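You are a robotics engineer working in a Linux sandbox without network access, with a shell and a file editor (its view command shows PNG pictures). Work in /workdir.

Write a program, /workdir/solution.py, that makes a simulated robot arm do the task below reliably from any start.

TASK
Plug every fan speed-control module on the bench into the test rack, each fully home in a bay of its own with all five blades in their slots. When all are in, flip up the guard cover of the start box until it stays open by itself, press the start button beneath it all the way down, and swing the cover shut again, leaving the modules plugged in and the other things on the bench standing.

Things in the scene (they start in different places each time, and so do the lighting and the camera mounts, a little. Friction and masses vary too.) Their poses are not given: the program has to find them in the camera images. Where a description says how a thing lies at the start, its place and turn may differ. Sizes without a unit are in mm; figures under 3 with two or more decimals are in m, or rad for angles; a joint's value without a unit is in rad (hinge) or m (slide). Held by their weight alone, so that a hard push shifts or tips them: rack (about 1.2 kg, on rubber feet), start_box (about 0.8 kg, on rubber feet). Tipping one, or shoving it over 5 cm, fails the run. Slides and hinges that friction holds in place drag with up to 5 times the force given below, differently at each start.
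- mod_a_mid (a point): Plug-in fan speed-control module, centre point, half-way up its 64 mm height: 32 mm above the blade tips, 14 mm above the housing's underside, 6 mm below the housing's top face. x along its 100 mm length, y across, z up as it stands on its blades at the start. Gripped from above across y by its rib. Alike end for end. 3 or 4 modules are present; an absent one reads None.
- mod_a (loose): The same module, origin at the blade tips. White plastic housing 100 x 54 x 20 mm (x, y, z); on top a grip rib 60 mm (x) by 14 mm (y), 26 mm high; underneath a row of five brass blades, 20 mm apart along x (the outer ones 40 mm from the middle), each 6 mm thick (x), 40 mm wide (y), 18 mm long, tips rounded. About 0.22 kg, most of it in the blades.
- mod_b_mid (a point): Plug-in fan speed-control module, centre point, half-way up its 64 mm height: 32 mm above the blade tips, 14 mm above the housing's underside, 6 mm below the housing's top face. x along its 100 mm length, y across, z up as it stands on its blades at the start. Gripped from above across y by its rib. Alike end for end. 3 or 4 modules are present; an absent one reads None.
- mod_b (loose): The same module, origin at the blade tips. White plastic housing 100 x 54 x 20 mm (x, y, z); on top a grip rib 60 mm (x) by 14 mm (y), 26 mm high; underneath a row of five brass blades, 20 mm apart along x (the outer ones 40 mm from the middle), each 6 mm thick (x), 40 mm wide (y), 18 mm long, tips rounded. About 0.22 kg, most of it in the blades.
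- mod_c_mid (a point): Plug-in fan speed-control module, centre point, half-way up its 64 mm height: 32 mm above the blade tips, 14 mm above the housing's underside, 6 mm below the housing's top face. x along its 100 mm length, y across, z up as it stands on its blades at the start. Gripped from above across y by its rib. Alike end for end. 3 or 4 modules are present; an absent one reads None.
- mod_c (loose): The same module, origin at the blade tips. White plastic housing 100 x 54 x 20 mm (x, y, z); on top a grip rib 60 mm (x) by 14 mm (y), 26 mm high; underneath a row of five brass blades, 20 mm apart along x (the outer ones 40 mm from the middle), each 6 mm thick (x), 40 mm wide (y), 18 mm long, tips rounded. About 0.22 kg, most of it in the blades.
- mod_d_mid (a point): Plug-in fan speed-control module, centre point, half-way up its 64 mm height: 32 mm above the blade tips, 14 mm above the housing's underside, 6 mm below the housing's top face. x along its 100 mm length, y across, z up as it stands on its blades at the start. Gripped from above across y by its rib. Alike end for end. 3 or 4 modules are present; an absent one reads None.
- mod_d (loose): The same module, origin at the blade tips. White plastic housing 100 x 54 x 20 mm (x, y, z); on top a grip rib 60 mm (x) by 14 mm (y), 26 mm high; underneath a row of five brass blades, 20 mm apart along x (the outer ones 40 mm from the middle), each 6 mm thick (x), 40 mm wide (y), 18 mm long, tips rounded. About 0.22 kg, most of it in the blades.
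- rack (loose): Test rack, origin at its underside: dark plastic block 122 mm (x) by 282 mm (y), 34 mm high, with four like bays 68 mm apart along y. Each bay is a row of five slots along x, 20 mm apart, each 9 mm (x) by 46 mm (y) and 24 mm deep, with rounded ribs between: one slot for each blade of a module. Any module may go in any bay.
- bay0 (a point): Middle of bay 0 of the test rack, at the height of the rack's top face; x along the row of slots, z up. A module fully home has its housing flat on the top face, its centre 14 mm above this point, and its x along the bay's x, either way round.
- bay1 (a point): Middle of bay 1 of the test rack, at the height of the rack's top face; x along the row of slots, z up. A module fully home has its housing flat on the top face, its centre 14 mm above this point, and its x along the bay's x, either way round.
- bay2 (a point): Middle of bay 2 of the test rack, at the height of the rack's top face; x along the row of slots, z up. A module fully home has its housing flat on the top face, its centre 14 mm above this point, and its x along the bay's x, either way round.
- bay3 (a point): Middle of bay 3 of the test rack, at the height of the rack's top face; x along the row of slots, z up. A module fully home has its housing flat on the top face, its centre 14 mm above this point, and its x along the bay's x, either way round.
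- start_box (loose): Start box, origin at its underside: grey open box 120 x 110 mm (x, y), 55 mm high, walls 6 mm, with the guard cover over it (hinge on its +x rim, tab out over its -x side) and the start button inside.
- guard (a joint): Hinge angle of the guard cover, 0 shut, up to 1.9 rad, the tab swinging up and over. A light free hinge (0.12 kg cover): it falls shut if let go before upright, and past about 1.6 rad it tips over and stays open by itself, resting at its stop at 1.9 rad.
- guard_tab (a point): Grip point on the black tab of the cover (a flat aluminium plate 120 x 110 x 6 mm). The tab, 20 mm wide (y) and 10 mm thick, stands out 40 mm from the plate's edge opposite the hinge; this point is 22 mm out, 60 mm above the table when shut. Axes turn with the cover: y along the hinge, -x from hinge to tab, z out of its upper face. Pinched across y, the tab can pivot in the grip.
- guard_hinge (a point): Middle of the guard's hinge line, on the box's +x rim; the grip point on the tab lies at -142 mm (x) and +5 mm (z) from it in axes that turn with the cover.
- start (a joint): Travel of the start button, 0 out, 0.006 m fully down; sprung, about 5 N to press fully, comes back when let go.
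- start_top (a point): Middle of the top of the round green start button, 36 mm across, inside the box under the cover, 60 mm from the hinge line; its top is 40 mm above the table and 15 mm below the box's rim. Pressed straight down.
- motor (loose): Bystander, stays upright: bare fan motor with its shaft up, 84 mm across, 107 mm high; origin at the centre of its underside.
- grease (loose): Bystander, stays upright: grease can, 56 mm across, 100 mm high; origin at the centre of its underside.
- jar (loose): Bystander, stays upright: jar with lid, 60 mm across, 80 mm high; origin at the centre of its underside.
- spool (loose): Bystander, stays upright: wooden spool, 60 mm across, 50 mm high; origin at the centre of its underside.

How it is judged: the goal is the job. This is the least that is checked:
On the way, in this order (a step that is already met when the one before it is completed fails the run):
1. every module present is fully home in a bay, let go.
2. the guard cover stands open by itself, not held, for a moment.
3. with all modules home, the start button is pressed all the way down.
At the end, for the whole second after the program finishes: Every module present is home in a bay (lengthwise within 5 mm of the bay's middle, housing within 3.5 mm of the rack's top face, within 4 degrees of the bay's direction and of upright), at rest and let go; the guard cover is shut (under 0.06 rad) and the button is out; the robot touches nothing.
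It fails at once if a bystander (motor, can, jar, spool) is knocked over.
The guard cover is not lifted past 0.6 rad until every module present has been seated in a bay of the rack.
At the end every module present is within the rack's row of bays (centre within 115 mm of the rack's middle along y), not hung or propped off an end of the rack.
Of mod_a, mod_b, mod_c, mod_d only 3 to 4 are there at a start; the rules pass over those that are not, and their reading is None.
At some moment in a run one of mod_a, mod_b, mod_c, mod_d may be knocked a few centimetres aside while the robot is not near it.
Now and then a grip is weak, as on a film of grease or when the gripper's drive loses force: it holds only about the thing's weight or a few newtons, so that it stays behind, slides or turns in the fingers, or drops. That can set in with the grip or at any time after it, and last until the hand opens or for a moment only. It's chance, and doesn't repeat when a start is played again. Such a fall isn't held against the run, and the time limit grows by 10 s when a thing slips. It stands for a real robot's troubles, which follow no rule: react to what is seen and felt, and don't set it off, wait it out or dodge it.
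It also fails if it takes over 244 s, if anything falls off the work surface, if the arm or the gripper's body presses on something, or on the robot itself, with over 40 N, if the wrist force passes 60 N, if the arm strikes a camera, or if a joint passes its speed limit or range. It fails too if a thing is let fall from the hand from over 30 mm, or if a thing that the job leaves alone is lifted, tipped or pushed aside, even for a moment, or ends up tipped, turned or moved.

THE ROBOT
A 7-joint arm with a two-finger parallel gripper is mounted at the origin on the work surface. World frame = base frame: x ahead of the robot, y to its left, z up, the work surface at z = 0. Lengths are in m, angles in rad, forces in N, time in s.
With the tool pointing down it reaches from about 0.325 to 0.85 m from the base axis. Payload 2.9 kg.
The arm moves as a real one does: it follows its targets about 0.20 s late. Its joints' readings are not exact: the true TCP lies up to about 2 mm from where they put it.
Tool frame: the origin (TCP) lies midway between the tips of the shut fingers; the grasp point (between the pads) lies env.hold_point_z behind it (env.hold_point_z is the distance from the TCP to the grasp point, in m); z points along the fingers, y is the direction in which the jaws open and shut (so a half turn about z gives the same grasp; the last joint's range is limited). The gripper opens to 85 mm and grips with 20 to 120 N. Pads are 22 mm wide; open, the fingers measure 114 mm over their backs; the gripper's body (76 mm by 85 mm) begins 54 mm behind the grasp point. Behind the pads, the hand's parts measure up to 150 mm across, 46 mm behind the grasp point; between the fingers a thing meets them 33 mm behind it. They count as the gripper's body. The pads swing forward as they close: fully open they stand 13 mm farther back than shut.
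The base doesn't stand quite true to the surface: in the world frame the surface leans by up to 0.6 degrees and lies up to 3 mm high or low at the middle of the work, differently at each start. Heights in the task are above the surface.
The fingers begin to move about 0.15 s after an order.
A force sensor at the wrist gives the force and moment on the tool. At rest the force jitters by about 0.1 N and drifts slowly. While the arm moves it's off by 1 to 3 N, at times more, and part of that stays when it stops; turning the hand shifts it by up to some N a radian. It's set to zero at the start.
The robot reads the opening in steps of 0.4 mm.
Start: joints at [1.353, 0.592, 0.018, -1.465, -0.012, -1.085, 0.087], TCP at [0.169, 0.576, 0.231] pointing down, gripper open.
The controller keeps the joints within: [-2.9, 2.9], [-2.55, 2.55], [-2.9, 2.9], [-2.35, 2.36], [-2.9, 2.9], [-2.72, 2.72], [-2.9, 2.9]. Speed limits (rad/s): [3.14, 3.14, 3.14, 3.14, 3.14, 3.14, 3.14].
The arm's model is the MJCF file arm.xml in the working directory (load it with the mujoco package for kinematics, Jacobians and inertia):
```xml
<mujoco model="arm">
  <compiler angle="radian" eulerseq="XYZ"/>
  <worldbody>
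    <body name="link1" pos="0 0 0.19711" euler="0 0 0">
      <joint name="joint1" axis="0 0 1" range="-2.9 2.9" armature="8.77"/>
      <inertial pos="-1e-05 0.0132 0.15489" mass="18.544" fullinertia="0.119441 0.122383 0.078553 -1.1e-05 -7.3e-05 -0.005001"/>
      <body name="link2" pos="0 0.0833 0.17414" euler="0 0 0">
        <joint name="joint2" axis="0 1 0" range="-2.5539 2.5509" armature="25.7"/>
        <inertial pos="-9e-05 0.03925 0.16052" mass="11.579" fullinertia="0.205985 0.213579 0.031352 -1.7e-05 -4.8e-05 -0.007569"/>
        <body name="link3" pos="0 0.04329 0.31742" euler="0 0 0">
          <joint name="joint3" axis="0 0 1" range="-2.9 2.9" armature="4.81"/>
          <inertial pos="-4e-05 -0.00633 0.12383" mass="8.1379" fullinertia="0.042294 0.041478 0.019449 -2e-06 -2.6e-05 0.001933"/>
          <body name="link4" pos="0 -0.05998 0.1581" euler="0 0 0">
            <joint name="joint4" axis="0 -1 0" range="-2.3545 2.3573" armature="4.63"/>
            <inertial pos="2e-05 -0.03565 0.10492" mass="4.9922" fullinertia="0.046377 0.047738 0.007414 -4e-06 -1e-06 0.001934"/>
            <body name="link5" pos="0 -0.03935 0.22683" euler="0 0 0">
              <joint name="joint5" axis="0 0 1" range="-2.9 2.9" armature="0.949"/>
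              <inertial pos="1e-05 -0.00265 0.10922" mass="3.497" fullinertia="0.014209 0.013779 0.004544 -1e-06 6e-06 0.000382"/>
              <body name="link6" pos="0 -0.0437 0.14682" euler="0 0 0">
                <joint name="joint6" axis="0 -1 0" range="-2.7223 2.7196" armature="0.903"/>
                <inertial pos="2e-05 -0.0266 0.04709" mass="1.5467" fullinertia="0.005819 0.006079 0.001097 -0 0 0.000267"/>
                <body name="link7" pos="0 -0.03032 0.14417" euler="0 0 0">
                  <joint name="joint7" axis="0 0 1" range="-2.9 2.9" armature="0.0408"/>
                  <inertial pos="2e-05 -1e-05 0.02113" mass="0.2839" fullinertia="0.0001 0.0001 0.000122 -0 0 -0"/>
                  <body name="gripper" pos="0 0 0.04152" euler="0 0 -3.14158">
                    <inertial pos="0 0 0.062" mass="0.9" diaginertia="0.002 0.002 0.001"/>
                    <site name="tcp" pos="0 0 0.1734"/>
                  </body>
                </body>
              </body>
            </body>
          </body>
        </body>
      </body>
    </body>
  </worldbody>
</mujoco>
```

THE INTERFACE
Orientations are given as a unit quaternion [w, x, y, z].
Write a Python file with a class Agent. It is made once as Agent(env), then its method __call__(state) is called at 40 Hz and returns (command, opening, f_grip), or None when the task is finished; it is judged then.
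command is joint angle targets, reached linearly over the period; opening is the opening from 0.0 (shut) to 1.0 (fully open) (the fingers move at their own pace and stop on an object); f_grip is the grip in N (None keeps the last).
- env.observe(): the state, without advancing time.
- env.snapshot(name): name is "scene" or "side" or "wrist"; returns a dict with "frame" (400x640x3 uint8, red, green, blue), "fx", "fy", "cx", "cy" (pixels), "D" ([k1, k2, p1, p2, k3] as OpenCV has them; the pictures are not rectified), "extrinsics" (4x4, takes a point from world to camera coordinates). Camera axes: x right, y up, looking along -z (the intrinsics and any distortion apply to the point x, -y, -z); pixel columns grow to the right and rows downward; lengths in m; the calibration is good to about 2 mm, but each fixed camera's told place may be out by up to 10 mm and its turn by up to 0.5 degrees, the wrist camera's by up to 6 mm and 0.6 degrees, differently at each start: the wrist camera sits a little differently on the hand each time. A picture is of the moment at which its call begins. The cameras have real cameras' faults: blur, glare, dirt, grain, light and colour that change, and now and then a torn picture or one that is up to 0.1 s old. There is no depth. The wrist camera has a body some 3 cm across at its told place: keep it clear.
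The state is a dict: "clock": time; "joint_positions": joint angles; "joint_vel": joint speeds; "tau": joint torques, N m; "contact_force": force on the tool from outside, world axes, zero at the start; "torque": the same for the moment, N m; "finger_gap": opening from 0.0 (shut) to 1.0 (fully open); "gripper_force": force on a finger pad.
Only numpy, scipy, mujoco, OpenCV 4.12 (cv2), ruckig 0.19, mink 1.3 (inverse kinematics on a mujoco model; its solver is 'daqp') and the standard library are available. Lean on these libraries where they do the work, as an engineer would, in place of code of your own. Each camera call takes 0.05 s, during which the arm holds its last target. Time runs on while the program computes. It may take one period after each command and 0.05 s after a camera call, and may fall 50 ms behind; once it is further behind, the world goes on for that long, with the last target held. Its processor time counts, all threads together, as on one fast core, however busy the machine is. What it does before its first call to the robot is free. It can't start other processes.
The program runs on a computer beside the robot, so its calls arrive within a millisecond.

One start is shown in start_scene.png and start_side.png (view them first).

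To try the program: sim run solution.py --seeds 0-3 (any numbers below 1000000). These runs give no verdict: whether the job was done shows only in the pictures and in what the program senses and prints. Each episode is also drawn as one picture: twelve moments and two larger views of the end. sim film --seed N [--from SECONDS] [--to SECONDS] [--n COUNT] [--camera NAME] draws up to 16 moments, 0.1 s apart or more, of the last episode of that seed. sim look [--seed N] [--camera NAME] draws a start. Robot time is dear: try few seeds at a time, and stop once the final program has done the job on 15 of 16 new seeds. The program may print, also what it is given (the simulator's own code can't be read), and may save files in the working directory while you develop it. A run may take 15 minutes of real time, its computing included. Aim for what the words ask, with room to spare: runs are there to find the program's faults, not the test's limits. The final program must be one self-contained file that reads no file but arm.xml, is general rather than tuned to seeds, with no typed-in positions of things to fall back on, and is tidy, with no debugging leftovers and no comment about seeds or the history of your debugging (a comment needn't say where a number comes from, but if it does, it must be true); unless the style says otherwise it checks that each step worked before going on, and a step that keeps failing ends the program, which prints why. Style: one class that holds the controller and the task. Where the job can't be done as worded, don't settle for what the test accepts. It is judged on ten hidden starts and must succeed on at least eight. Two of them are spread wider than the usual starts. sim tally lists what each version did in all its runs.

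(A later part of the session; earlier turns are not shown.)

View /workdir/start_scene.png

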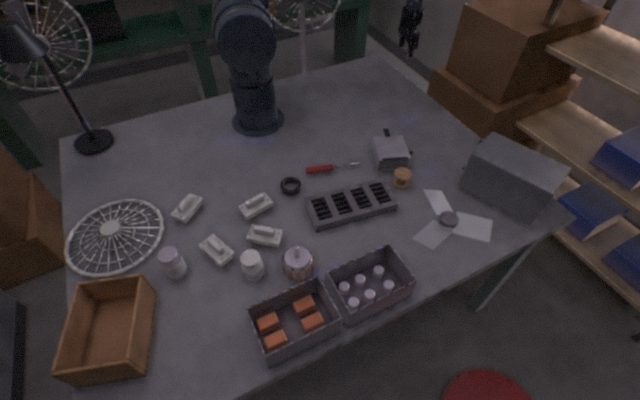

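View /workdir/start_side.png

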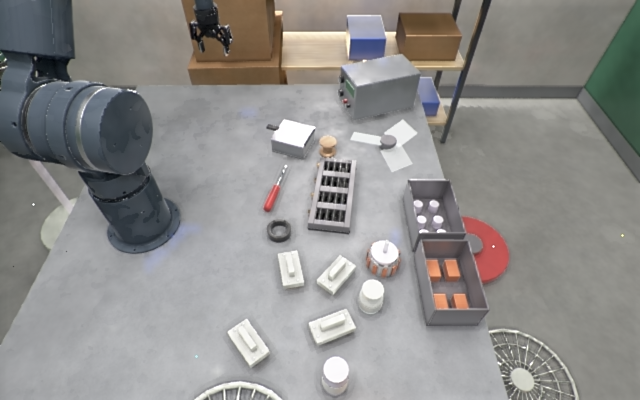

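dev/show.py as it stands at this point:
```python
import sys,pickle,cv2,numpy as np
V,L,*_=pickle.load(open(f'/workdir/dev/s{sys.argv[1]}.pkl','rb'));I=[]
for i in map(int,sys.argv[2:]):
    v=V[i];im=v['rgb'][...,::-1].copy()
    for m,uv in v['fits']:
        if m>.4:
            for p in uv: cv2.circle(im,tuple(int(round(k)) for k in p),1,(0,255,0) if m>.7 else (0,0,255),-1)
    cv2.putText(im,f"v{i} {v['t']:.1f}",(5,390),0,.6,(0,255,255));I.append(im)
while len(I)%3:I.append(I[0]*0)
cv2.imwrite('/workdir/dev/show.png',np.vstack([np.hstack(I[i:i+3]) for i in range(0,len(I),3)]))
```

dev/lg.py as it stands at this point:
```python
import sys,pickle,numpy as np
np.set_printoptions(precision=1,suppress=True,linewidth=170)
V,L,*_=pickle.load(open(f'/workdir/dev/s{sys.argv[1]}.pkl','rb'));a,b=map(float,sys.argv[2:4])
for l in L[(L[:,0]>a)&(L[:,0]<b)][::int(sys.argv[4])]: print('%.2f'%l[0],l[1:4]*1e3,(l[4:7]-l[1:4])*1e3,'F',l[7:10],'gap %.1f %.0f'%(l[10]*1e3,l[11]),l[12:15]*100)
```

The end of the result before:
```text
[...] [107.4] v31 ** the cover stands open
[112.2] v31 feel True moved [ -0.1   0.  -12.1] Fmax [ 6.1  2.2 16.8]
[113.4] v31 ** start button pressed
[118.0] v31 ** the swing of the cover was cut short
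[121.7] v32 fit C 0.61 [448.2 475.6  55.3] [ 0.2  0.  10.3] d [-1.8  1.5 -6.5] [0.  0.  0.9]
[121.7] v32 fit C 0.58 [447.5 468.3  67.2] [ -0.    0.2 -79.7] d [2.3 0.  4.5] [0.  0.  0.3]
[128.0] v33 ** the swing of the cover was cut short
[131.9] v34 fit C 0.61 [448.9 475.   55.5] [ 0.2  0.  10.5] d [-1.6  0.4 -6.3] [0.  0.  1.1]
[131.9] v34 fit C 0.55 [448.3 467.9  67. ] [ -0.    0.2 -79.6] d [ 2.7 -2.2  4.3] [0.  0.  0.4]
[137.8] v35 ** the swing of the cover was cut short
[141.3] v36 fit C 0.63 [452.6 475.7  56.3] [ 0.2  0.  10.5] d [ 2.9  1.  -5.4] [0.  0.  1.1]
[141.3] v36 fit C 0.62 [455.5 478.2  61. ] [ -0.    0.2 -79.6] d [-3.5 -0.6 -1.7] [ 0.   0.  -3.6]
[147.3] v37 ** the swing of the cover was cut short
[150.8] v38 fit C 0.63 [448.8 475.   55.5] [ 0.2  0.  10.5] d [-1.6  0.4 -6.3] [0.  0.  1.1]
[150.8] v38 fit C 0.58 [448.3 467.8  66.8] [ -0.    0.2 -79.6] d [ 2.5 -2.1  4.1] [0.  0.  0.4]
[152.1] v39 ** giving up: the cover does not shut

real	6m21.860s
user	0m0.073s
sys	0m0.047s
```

```bash
cd /workdir; python dev/show.py 1 0 1 7 10 16 17 22 24 25; cp dev/show.png dev/a.png; python dev/show.py 2 31 32 33;cp dev/show.png dev/b.png; python dev/show.py 3 30 32 33;cp dev/show.png dev/c.png; python dev/show.py 4 30 31 32; python -c "
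import cv2,numpy as np
cv2.imwrite('dev/b.png',np.vstack([cv2.imread(f'dev/{k}.png') for k in ('b','c','show')]))"; python dev/lg.py 2 103.3 111 8; python dev/lg.py 2 122.5 124.6 4; python dev/lg.py 3 118.2 120.6 2; sim film --seed 2 --from 108 --to 124 --n 12 --camera wrist
```

View /workdir/dev/a.png

View /workdir/dev/b.png

```text
103.33 [400.5 430.2  46.8] [ 0.3  0.4 -0.6] F [-1.2 -0.3 -0.5] gap 49.9 0 [-1.2  0.5 -1.5]
103.53 [401.4 430.3  46.5] [-0.6  0.3 -0.3] F [-1.3  0.1 -0.1] gap 49.9 0 [ 0.3  0.3 -2.4]
103.72 [401.5 430.3  46.5] [-0.6  0.3 -0.3] F [-1.2 -0.1  0. ] gap 49.9 0 [ 0.8  0.8 -0.9]
103.92 [401.5 430.3  46.4] [-0.6  0.2 -0.3] F [-1.2 -0.  -0.1] gap 25.7 0 [-0.3 -0.6 -1.1]
104.12 [401.5 430.2  46.5] [-0.6  0.4 -0.3] F [-2.2 -0.8  1.8] gap 19.4 24 [-14.3  22.2  -3.7]
104.33 [401.4 430.1  46.5] [-0.6  0.5 -0.3] F [-2.4 -0.6  2.2] gap 19.4 24 [-14.8  25.   -4.2]
104.53 [401.5 430.2  46.5] [-0.6  0.4 -0.3] F [-2.3 -0.7  2.3] gap 19.4 24 [-15.3  22.1  -3.2]
104.72 [401.5 430.2  46.5] [-0.6  0.4 -0.4] F [-2.1 -0.7  2.1] gap 19.4 22 [-15.   22.   -3.9]
104.92 [401.4 430.2  46.2] [-0.6  0.4  0.1] F [-3.5 -0.4  9.7] gap 19.7 10 [-9.4 45.3 -5.3]
105.12 [401.5 430.2  46.1] [-0.2  0.1  8.6] F [-2.3  0.   6.7] gap 19.7 4 [-0.  22.5 -3.2]
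105.33 [401.4 430.1  46.3] [ 1.1 -0.6 19.3] F [ 0.8  0.8 -1.7] gap 19.7 3 [ 17.4 -35.1  -4.3]
105.53 [399.5 426.9  59. ] [ 4.9  1.3 17.3] F [ 0.2  0.1 -1.9] gap 19.7 6 [  1.9 -33.    7. ]
105.72 [401.9 426.4  74.2] [ 5.1  0.2 12.7] F [-2.9 -0.7 -0.7] gap 19.7 4 [-10.   29.8  -0.5]
105.92 [406.6 425.7  85.8] [ 3.7 -1.  11.4] F [-4.2  0.  -0.9] gap 19.7 5 [-0.8 53.5 -9.4]
106.12 [410.5 423.8  96.4] [ 3.8 -1.5 10.8] F [-2.7 -1.2 -1.3] gap 19.7 6 [-21.4  34.  -10.3]
106.33 [414.6 421.6 106.5] [ 4.4 -2.1 10.2] F [-1.5 -2.1 -1.9] gap 19.7 6 [-33.3  17.2 -10.6]
106.53 [419.2 419.2 116.2] [ 5.  -2.7  9.7] F [-1.7 -2.2 -1.9] gap 19.7 6 [-35.    7.3 -11.1]
106.72 [424.3 416.2 125.4] [ 5.7 -3.   9.2] F [-1.3 -2.1 -2.2] gap 19.7 6 [-34.2   7.9 -13.3]
106.92 [430.  412.9 134.1] [ 6.4 -3.5  8.6] F [-1.2 -2.1 -3. ] gap 19.7 6 [-33.   15.2 -13.8]
107.12 [436.3 409.2 142.3] [ 7.1 -3.7  8. ] F [-1.4 -2.5 -1.5] gap 19.7 6 [-29.   25.9 -14.3]
107.33 [443.1 405.3 149.9] [ 7.7 -4.   7.4] F [-3.1 -1.2 -1.4] gap 19.7 6 [-26.9  38.3 -14.1]
107.53 [450.5 401.1 156.9] [ 8.1 -4.3  6.6] F [-3.3 -1.7 -1.4] gap 19.7 7 [-27.6  49.1 -12.3]
107.72 [458.4 396.7 163.2] [ 8.5 -4.6  5.9] F [-2.7 -1.  -1.2] gap 19.7 6 [-22.6  47.1 -11. ]
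107.92 [466.7 392.  168.8] [ 8.8 -4.7  5.1] F [-3.2 -0.7 -0.2] gap 19.7 6 [-23.7  51.  -11.4]
108.12 [475.2 387.6 173.6] [ 9.2 -5.4  4.4] F [-2.  -0.9 -2.9] gap 19.7 5 [-26.4  19.   -7.4]
108.33 [484.5 383.  178.8] [ 9.1 -5.9  2.4] F [-1.3 -0.5 -4.3] gap 19.7 5 [-15.1  -0.6  -3.3]
108.53 [493.7 378.3 184.2] [ 9.2 -6.5 -0.5] F [-1.1 -0.4 -4.6] gap 19.7 6 [-17.1   7.3  -1.7]
108.72 [503.  373.5 187.1] [ 9.4 -7.  -1.7] F [-1.2  0.1 -4.6] gap 19.7 7 [-0.6  5.7 -1.8]
108.92 [512.3 368.  187. ] [ 9.6 -6.8 -0.8] F [-3.1  0.8  8.6] gap 19.7 7 [ 3.5 56.  -0.9]
109.12 [522.  362.6 187.6] [ 9.6 -6.8 -1.4] F [-2.7  0.8  5.1] gap 19.7 7 [10.  32.3 -0.5]
109.33 [531.7 357.2 187.4] [ 9.5 -6.7 -2. ] F [-1.7  0.9  5.8] gap 19.7 7 [17.8 20.6 -1.1]
109.53 [541.3 351.8 186.3] [ 9.3 -6.6 -2.6] F [-1.   0.6  4.7] gap 19.7 7 [19.8  9.7 -1.7]
109.72 [550.9 346.6 184.6] [ 8.2 -6.  -3.2] F [-0.3  1.3  4.9] gap 19.7 7 [24.4 -3.7 -2.4]
109.92 [559.1 342.  182.4] [ 0.7 -1.8 -1.1] F [0.5 1.5 6.6] gap 19.7 7 [ 24.9 -24.   -2.9]
110.12 [560.7 341.1 181.9] [-1.  -0.9 -0.6] F [0.2 1.6 5.4] gap 19.7 6 [ 29.9 -17.2  -4.6]
110.33 [560.4 340.8 181.7] [-0.7 -0.6 -0.4] F [-1.5 -0.5  0.4] gap 22.3 0 [-1.1 -1.6 -1.1]
110.53 [559.8 340.4 180.9] [-0.  -0.2  0.3] F [-1.3 -0.2  0.1] gap 49.5 0 [ 0.5 -0.5  0. ]
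110.72 [559.8 340.3 180.9] [-0.  -0.2  1.4] F [-1.4 -0.3 -0.2] gap 49.9 0 [-1.4 -0.4 -1.6]
110.92 [558.4 339.4 180.9] [ 1.3  0.8 23.3] F [-1.2 -0.1 -0.5] gap 49.9 0 [ 0.2 -2.1 -1.2]
122.53 [571.3 334.9 177. ] [-0.2 -0.4 -0.2] F [-0.5  0.3  0.9] gap 17.9 20 [  7.6 -11.5  -2.2]
122.62 [571.3 335.  177. ] [-0.1 -0.5 -0.2] F [-0.4  0.3  0.7] gap 17.9 20 [  7.5 -11.1  -3.8]
122.72 [571.3 334.9 177. ] [-0.2 -0.4 -0.2] F [-0.6  0.4  0.8] gap 17.9 19 [ 8.2 -9.7 -2.5]
122.83 [571.3 334.9 177. ] [-0.2 -0.4 -0.2] F [-0.6  0.3  0.9] gap 17.9 19 [ 8.9 -9.9 -3.2]
122.92 [571.3 334.9 177. ] [-0.2 -0.4 -0.2] F [-0.5  0.3  0.7] gap 17.9 20 [ 6.4 -9.4 -2.9]
123.03 [571.3 334.9 177. ] [-0.2 -0.4 -0.2] F [-0.5  0.3  0.7] gap 17.9 19 [  6.7 -10.4  -2.3]
123.12 [571.3 334.9 177. ] [-0.2 -0.5 -0.2] F [-0.6  0.4  0.8] gap 17.9 19 [  6.4 -11.2  -1.7]
123.22 [571.3 334.9 177. ] [-0.1 -0.4 -0.1] F [-0.5  0.3  0.6] gap 17.9 19 [ 6.9 -8.9 -2.6]
123.33 [571.3 334.9 177. ] [-0.2 -0.4 -0.2] F [-0.4  0.3  0.7] gap 17.9 19 [  7.1 -11.1  -2.8]
123.42 [571.3 334.9 177. ] [-1.   0.   0.1] F [-0.5  0.3  0.6] gap 18.2 18 [  7.  -11.4  -2.5]
123.53 [571.3 334.9 177. ] [-4.9  2.2  1.8] F [-0.2  0.6  1.2] gap 18.2 16 [ 11.1 -14.3  -3. ]
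123.62 [570.8 334.3 176.7] [-9.   5.3  3.7] F [2.7 1.6 7.6] gap 18.2 16 [ 41.4 -63.7  -6.8]
123.72 [569.9 333.5 176.4] [-12.7   8.7   5.5] F [ 7.   2.2 18. ] gap 18.6 16 [  59.6 -127.4   -9.5]
123.83 [567.8 334.9 176.7] [ 1.4 -1.  -0.4] F [ 7.6 -0.5 26.4] gap 18.6 16 [  21.3 -137.4   -6.2]
123.92 [566.7 335.7 177. ] [ 2.5 -1.7 -0.7] F [ 6.1  0.5 26.3] gap 18.6 15 [  27.3 -115.7   -7.6]
124.03 [567.4 334.8 176.9] [ 1.8 -0.9 -0.6] F [ 6.6  2.3 22.6] gap 18.6 13 [  56.2 -129.8   -8.4]
124.12 [567.6 334.4 176.8] [ 1.5 -0.4 -0.5] F [ 7.   3.5 21.5] gap 19.0 13 [  84.8 -134.9  -11.6]
124.22 [567.8 334.1 176.8] [ 1.4 -0.2 -0.5] F [ 6.7  3.  20.4] gap 19.0 12 [  76.8 -134.   -10.6]
124.33 [567.8 334.  176.8] [ 1.3 -0.1 -0.5] F [ 6.6  3.3 20.8] gap 19.0 11 [  80.6 -131.5   -9.9]
124.42 [567.6 334.  176.6] [ 1.5  0.  -0.3] F [ 5.8  3.  19.7] gap 19.0 11 [  74.6 -126.1   -8.9]
124.53 [564.4 333.1 172.9] [4.7 0.9 3.4] F [-1.1  0.7 -1.3] gap 32.4 0 [ 7.3 -1.7 -0.9]
118.22 [410.1 378.1  40. ] [-0.5  0.5 -0.4] F [ 0.2 -0.6  0.3] gap 0.0 0 [-1.4  2.3  0.3]
118.28 [410.  378.2  40. ] [-0.4  0.3 -0.8] F [ 0.2 -0.6  0.2] gap 0.0 0 [-0.7 -0.3  0. ]
118.33 [410.1 378.1  40. ] [-0.5  0.4 -1.2] F [ 0.2 -0.7  0.5] gap 0.0 0 [-1.8  0.4 -1.4]
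118.38 [410.2 378.1  40. ] [-0.6  0.4 -1.6] F [ 0.3 -0.8  0.3] gap 0.0 0 [-3.3  0.8 -1.6]
118.42 [410.2 378.3  39.9] [-0.6  0.2 -2. ] F [ 0.1 -0.5  0.4] gap 0.0 0 [-1.9  2.   0. ]
118.47 [410.3 378.5  40. ] [-0.7  0.1 -2.4] F [ 0.1 -0.4  0.5] gap 0.0 0 [-1.2  0.6 -0.1]
118.53 [410.5 378.4  39.7] [-0.9  0.1 -2.6] F [ 0.4 -0.6  0.9] gap 0.0 0 [-2.7 -0.5  0.7]
118.58 [410.2 378.3  38.9] [-0.6  0.3 -2.2] F [ 0.4 -0.8  0.7] gap 0.0 0 [-2.8  0.9 -0.8]
118.62 [410.  378.2  38.2] [-0.4  0.3 -1.9] F [ 0.2 -0.5  0.5] gap 0.0 0 [-3.5  0.9 -1.5]
118.67 [410.1 378.2  37.7] [-0.5  0.3 -1.8] F [ 0.6 -0.6  0.6] gap 0.0 0 [-1.8  0.8  0.2]
118.72 [410.  378.1  37.2] [-0.4  0.4 -1.6] F [ 0.4 -0.8  0.6] gap 0.0 0 [-2.   1.  -1.1]
118.78 [410.  378.1  36.8] [-0.4  0.4 -1.6] F [ 0.2 -0.8  1.8] gap 0.0 1 [-6.7  2.1 -1. ]
118.83 [410.1 378.2  36.5] [-0.5  0.4 -1.7] F [-0.2 -0.7  1.9] gap 0.0 1 [-7.4 12.7  0.4]
118.88 [410.  378.1  36.2] [-0.4  0.4 -1.8] F [-0.4 -0.8  2.1] gap 0.0 1 [-12.9  12.6  -1. ]
118.92 [410.1 378.1  35.8] [-0.5  0.4 -1.8] F [-1.4 -0.4  2.4] gap 0.0 1 [-3.9 41.5 -0.9]
118.97 [410.1 378.1  35.4] [-0.4  0.4 -1.9] F [-1.2 -0.6  2.8] gap 0.0 1 [-8.5 32.1 -0.6]
119.03 [410.1 378.1  35. ] [-0.4  0.4 -1.8] F [-0.8  0.7  2.8] gap 0.0 1 [24.6 25.5 -0.8]
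119.08 [410.1 378.1  34.5] [-0.5  0.4 -1.8] F [-0.1  0.6  3. ] gap 0.0 1 [16.8 13.7 -1.4]
119.12 [410.1 378.1  34.2] [-0.4  0.4 -1.8] F [-0.6  0.5  3.1] gap 0.0 1 [18.4 19.7 -0.7]
119.17 [410.1 378.1  33.8] [-0.5  0.4 -1.8] F [-0.6  0.3  3.2] gap 0.0 2 [18.8 18.4 -0.4]
119.22 [410.1 378.1  33.4] [-0.5  0.4 -1.8] F [-0.6  0.4  3.7] gap 0.0 2 [16.2 17.1 -0.8]
119.28 [410.1 378.1  33. ] [-0.5  0.4 -1.9] F [-0.6  0.4  3.8] gap 0.0 2 [17.  21.8 -0.1]
119.33 [410.1 378.1  32.6] [-0.5  0.4 -1.9] F [-0.6  0.2  3.9] gap 0.0 2 [12.3 18.1  0.3]
119.38 [410.1 378.1  32.2] [-0.5  0.4 -1.9] F [-0.8  0.   4.1] gap 0.0 2 [12.4 21.3 -0.8]
119.42 [410.1 378.2  31.9] [-0.5  0.4 -1.9] F [-0.8  0.   4.3] gap 0.0 2 [ 9.6 21.1 -0.5]
119.47 [410.1 378.2  31.5] [-0.5  0.3 -1.9] F [-0.7 -0.   4.7] gap 0.0 2 [ 8.4 22.4  0.3]
119.53 [410.1 378.1  31. ] [-0.4  0.4 -1.8] F [-1.  -0.3  4.9] gap 0.0 2 [ 6.2 24.1 -1.6]
119.58 [410.1 378.1  30.7] [-0.5  0.4 -1.9] F [-1.7 -0.2  9.9] gap 0.0 5 [ 6.5 40.  -0.6]
119.62 [410.1 378.2  30.6] [-0.5  0.4 -0.3] F [-2.8 -0.7 12.8] gap 0.0 6 [-2.2 64.8 -0.8]
119.67 [410.2 378.2  30.5] [-0.6  0.3 -0.1] F [-3.8 -1.1 18.4] gap 0.0 9 [-13.8  82.8   0.8]
119.72 [410.2 378.2  30.5] [-0.6  0.3 -0.2] F [-4.1 -0.8 16.9] gap 0.0 8 [-6.  88.5  0.4]
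119.78 [410.1 378.2  30.5] [-0.5  0.3 -0.1] F [-3.6 -1.2 17.8] gap 0.0 9 [-13.6  81.9  -1.7]
119.83 [410.2 378.2  30.5] [-0.5  0.4 -0.1] F [-4.  -0.9 17.4] gap 0.0 9 [-4.5 88.6 -1.2]
119.88 [410.2 378.2  30.5] [-0.6  0.3 -0. ] F [-3.7 -1.1 17.6] gap 0.0 9 [-12.   83.   -0.1]
119.92 [410.1 378.1  30.5] [-0.5  0.4  0.9] F [-4.  -0.9 17.5] gap 0.0 9 [-4.8 87.1 -0.5]
119.97 [410.2 378.2  30.5] [-0.5  0.3  3.2] F [-3.8 -1.  17.6] gap 0.0 9 [-11.2  84.1  -1.1]
120.03 [410.1 378.2  30.5] [-0.5  0.3  7.7] F [-3.9 -1.  17.5] gap 0.0 9 [-8.6 84.7 -0.3]
120.08 [410.2 378.2  30.5] [-0.5  0.3 14.5] F [-4.  -1.  17.8] gap 0.0 9 [-9.8 85.9  0.4]
120.12 [410.2 378.1  30.5] [-0.6  0.4 23.5] F [-3.8 -0.9 17.5] gap 0.0 9 [-8.8 82.7  0.1]
120.17 [410.1 378.1  30.6] [-0.5  0.4 34.6] F [-2.6 -1.2 11.5] gap 0.0 6 [-17.  60.  -2.]
120.22 [410.  378.1  32.1] [-0.4  0.4 46.6] F [1.9 1.8 1.8] gap 0.0 2 [ 57.7 -43.1   0.1]
120.28 [409.  376.7  37. ] [ 0.6  1.8 57.2] F [1.5 1.5 0.4] gap 0.0 0 [ 18.9 -18.   -0.1]
120.33 [406.5 373.6  44.5] [ 3.2  4.9 66.6] F [-0.4 -1.9 -1.3] gap 0.0 0 [-7.4  7.6  1. ]
120.38 [405.6 372.1  54.8] [ 4.   6.4 73.8] F [ 0.1 -0.6 -1.2] gap 0.0 0 [ 2.5 -2.1 -1.5]
120.42 [405.2 371.1  67.5] [ 4.4  7.4 78.6] F [-1.1 -2.4 -1.8] gap 0.0 0 [-7.3  5.3 -0.1]
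120.47 [405.9 371.5  82.1] [ 3.7  7.1 81.5] F [ 0.1 -0.7 -0.4] gap 0.0 0 [ 1.5 -0.1  0.4]
120.53 [407.  371.9  98.4] [ 2.6  6.6 82.6] F [-1.3 -1.  -0.3] gap 0.0 0 [-1.5  1.7 -0.3]
120.58 [408.1 372.5 115.4] [ 1.5  6.  82.4] F [-0.7 -1.3  0.3] gap 0.0 0 [ 1.3 -1.5 -1. ]
picture: /workdir/pics/part_2_2.png
```

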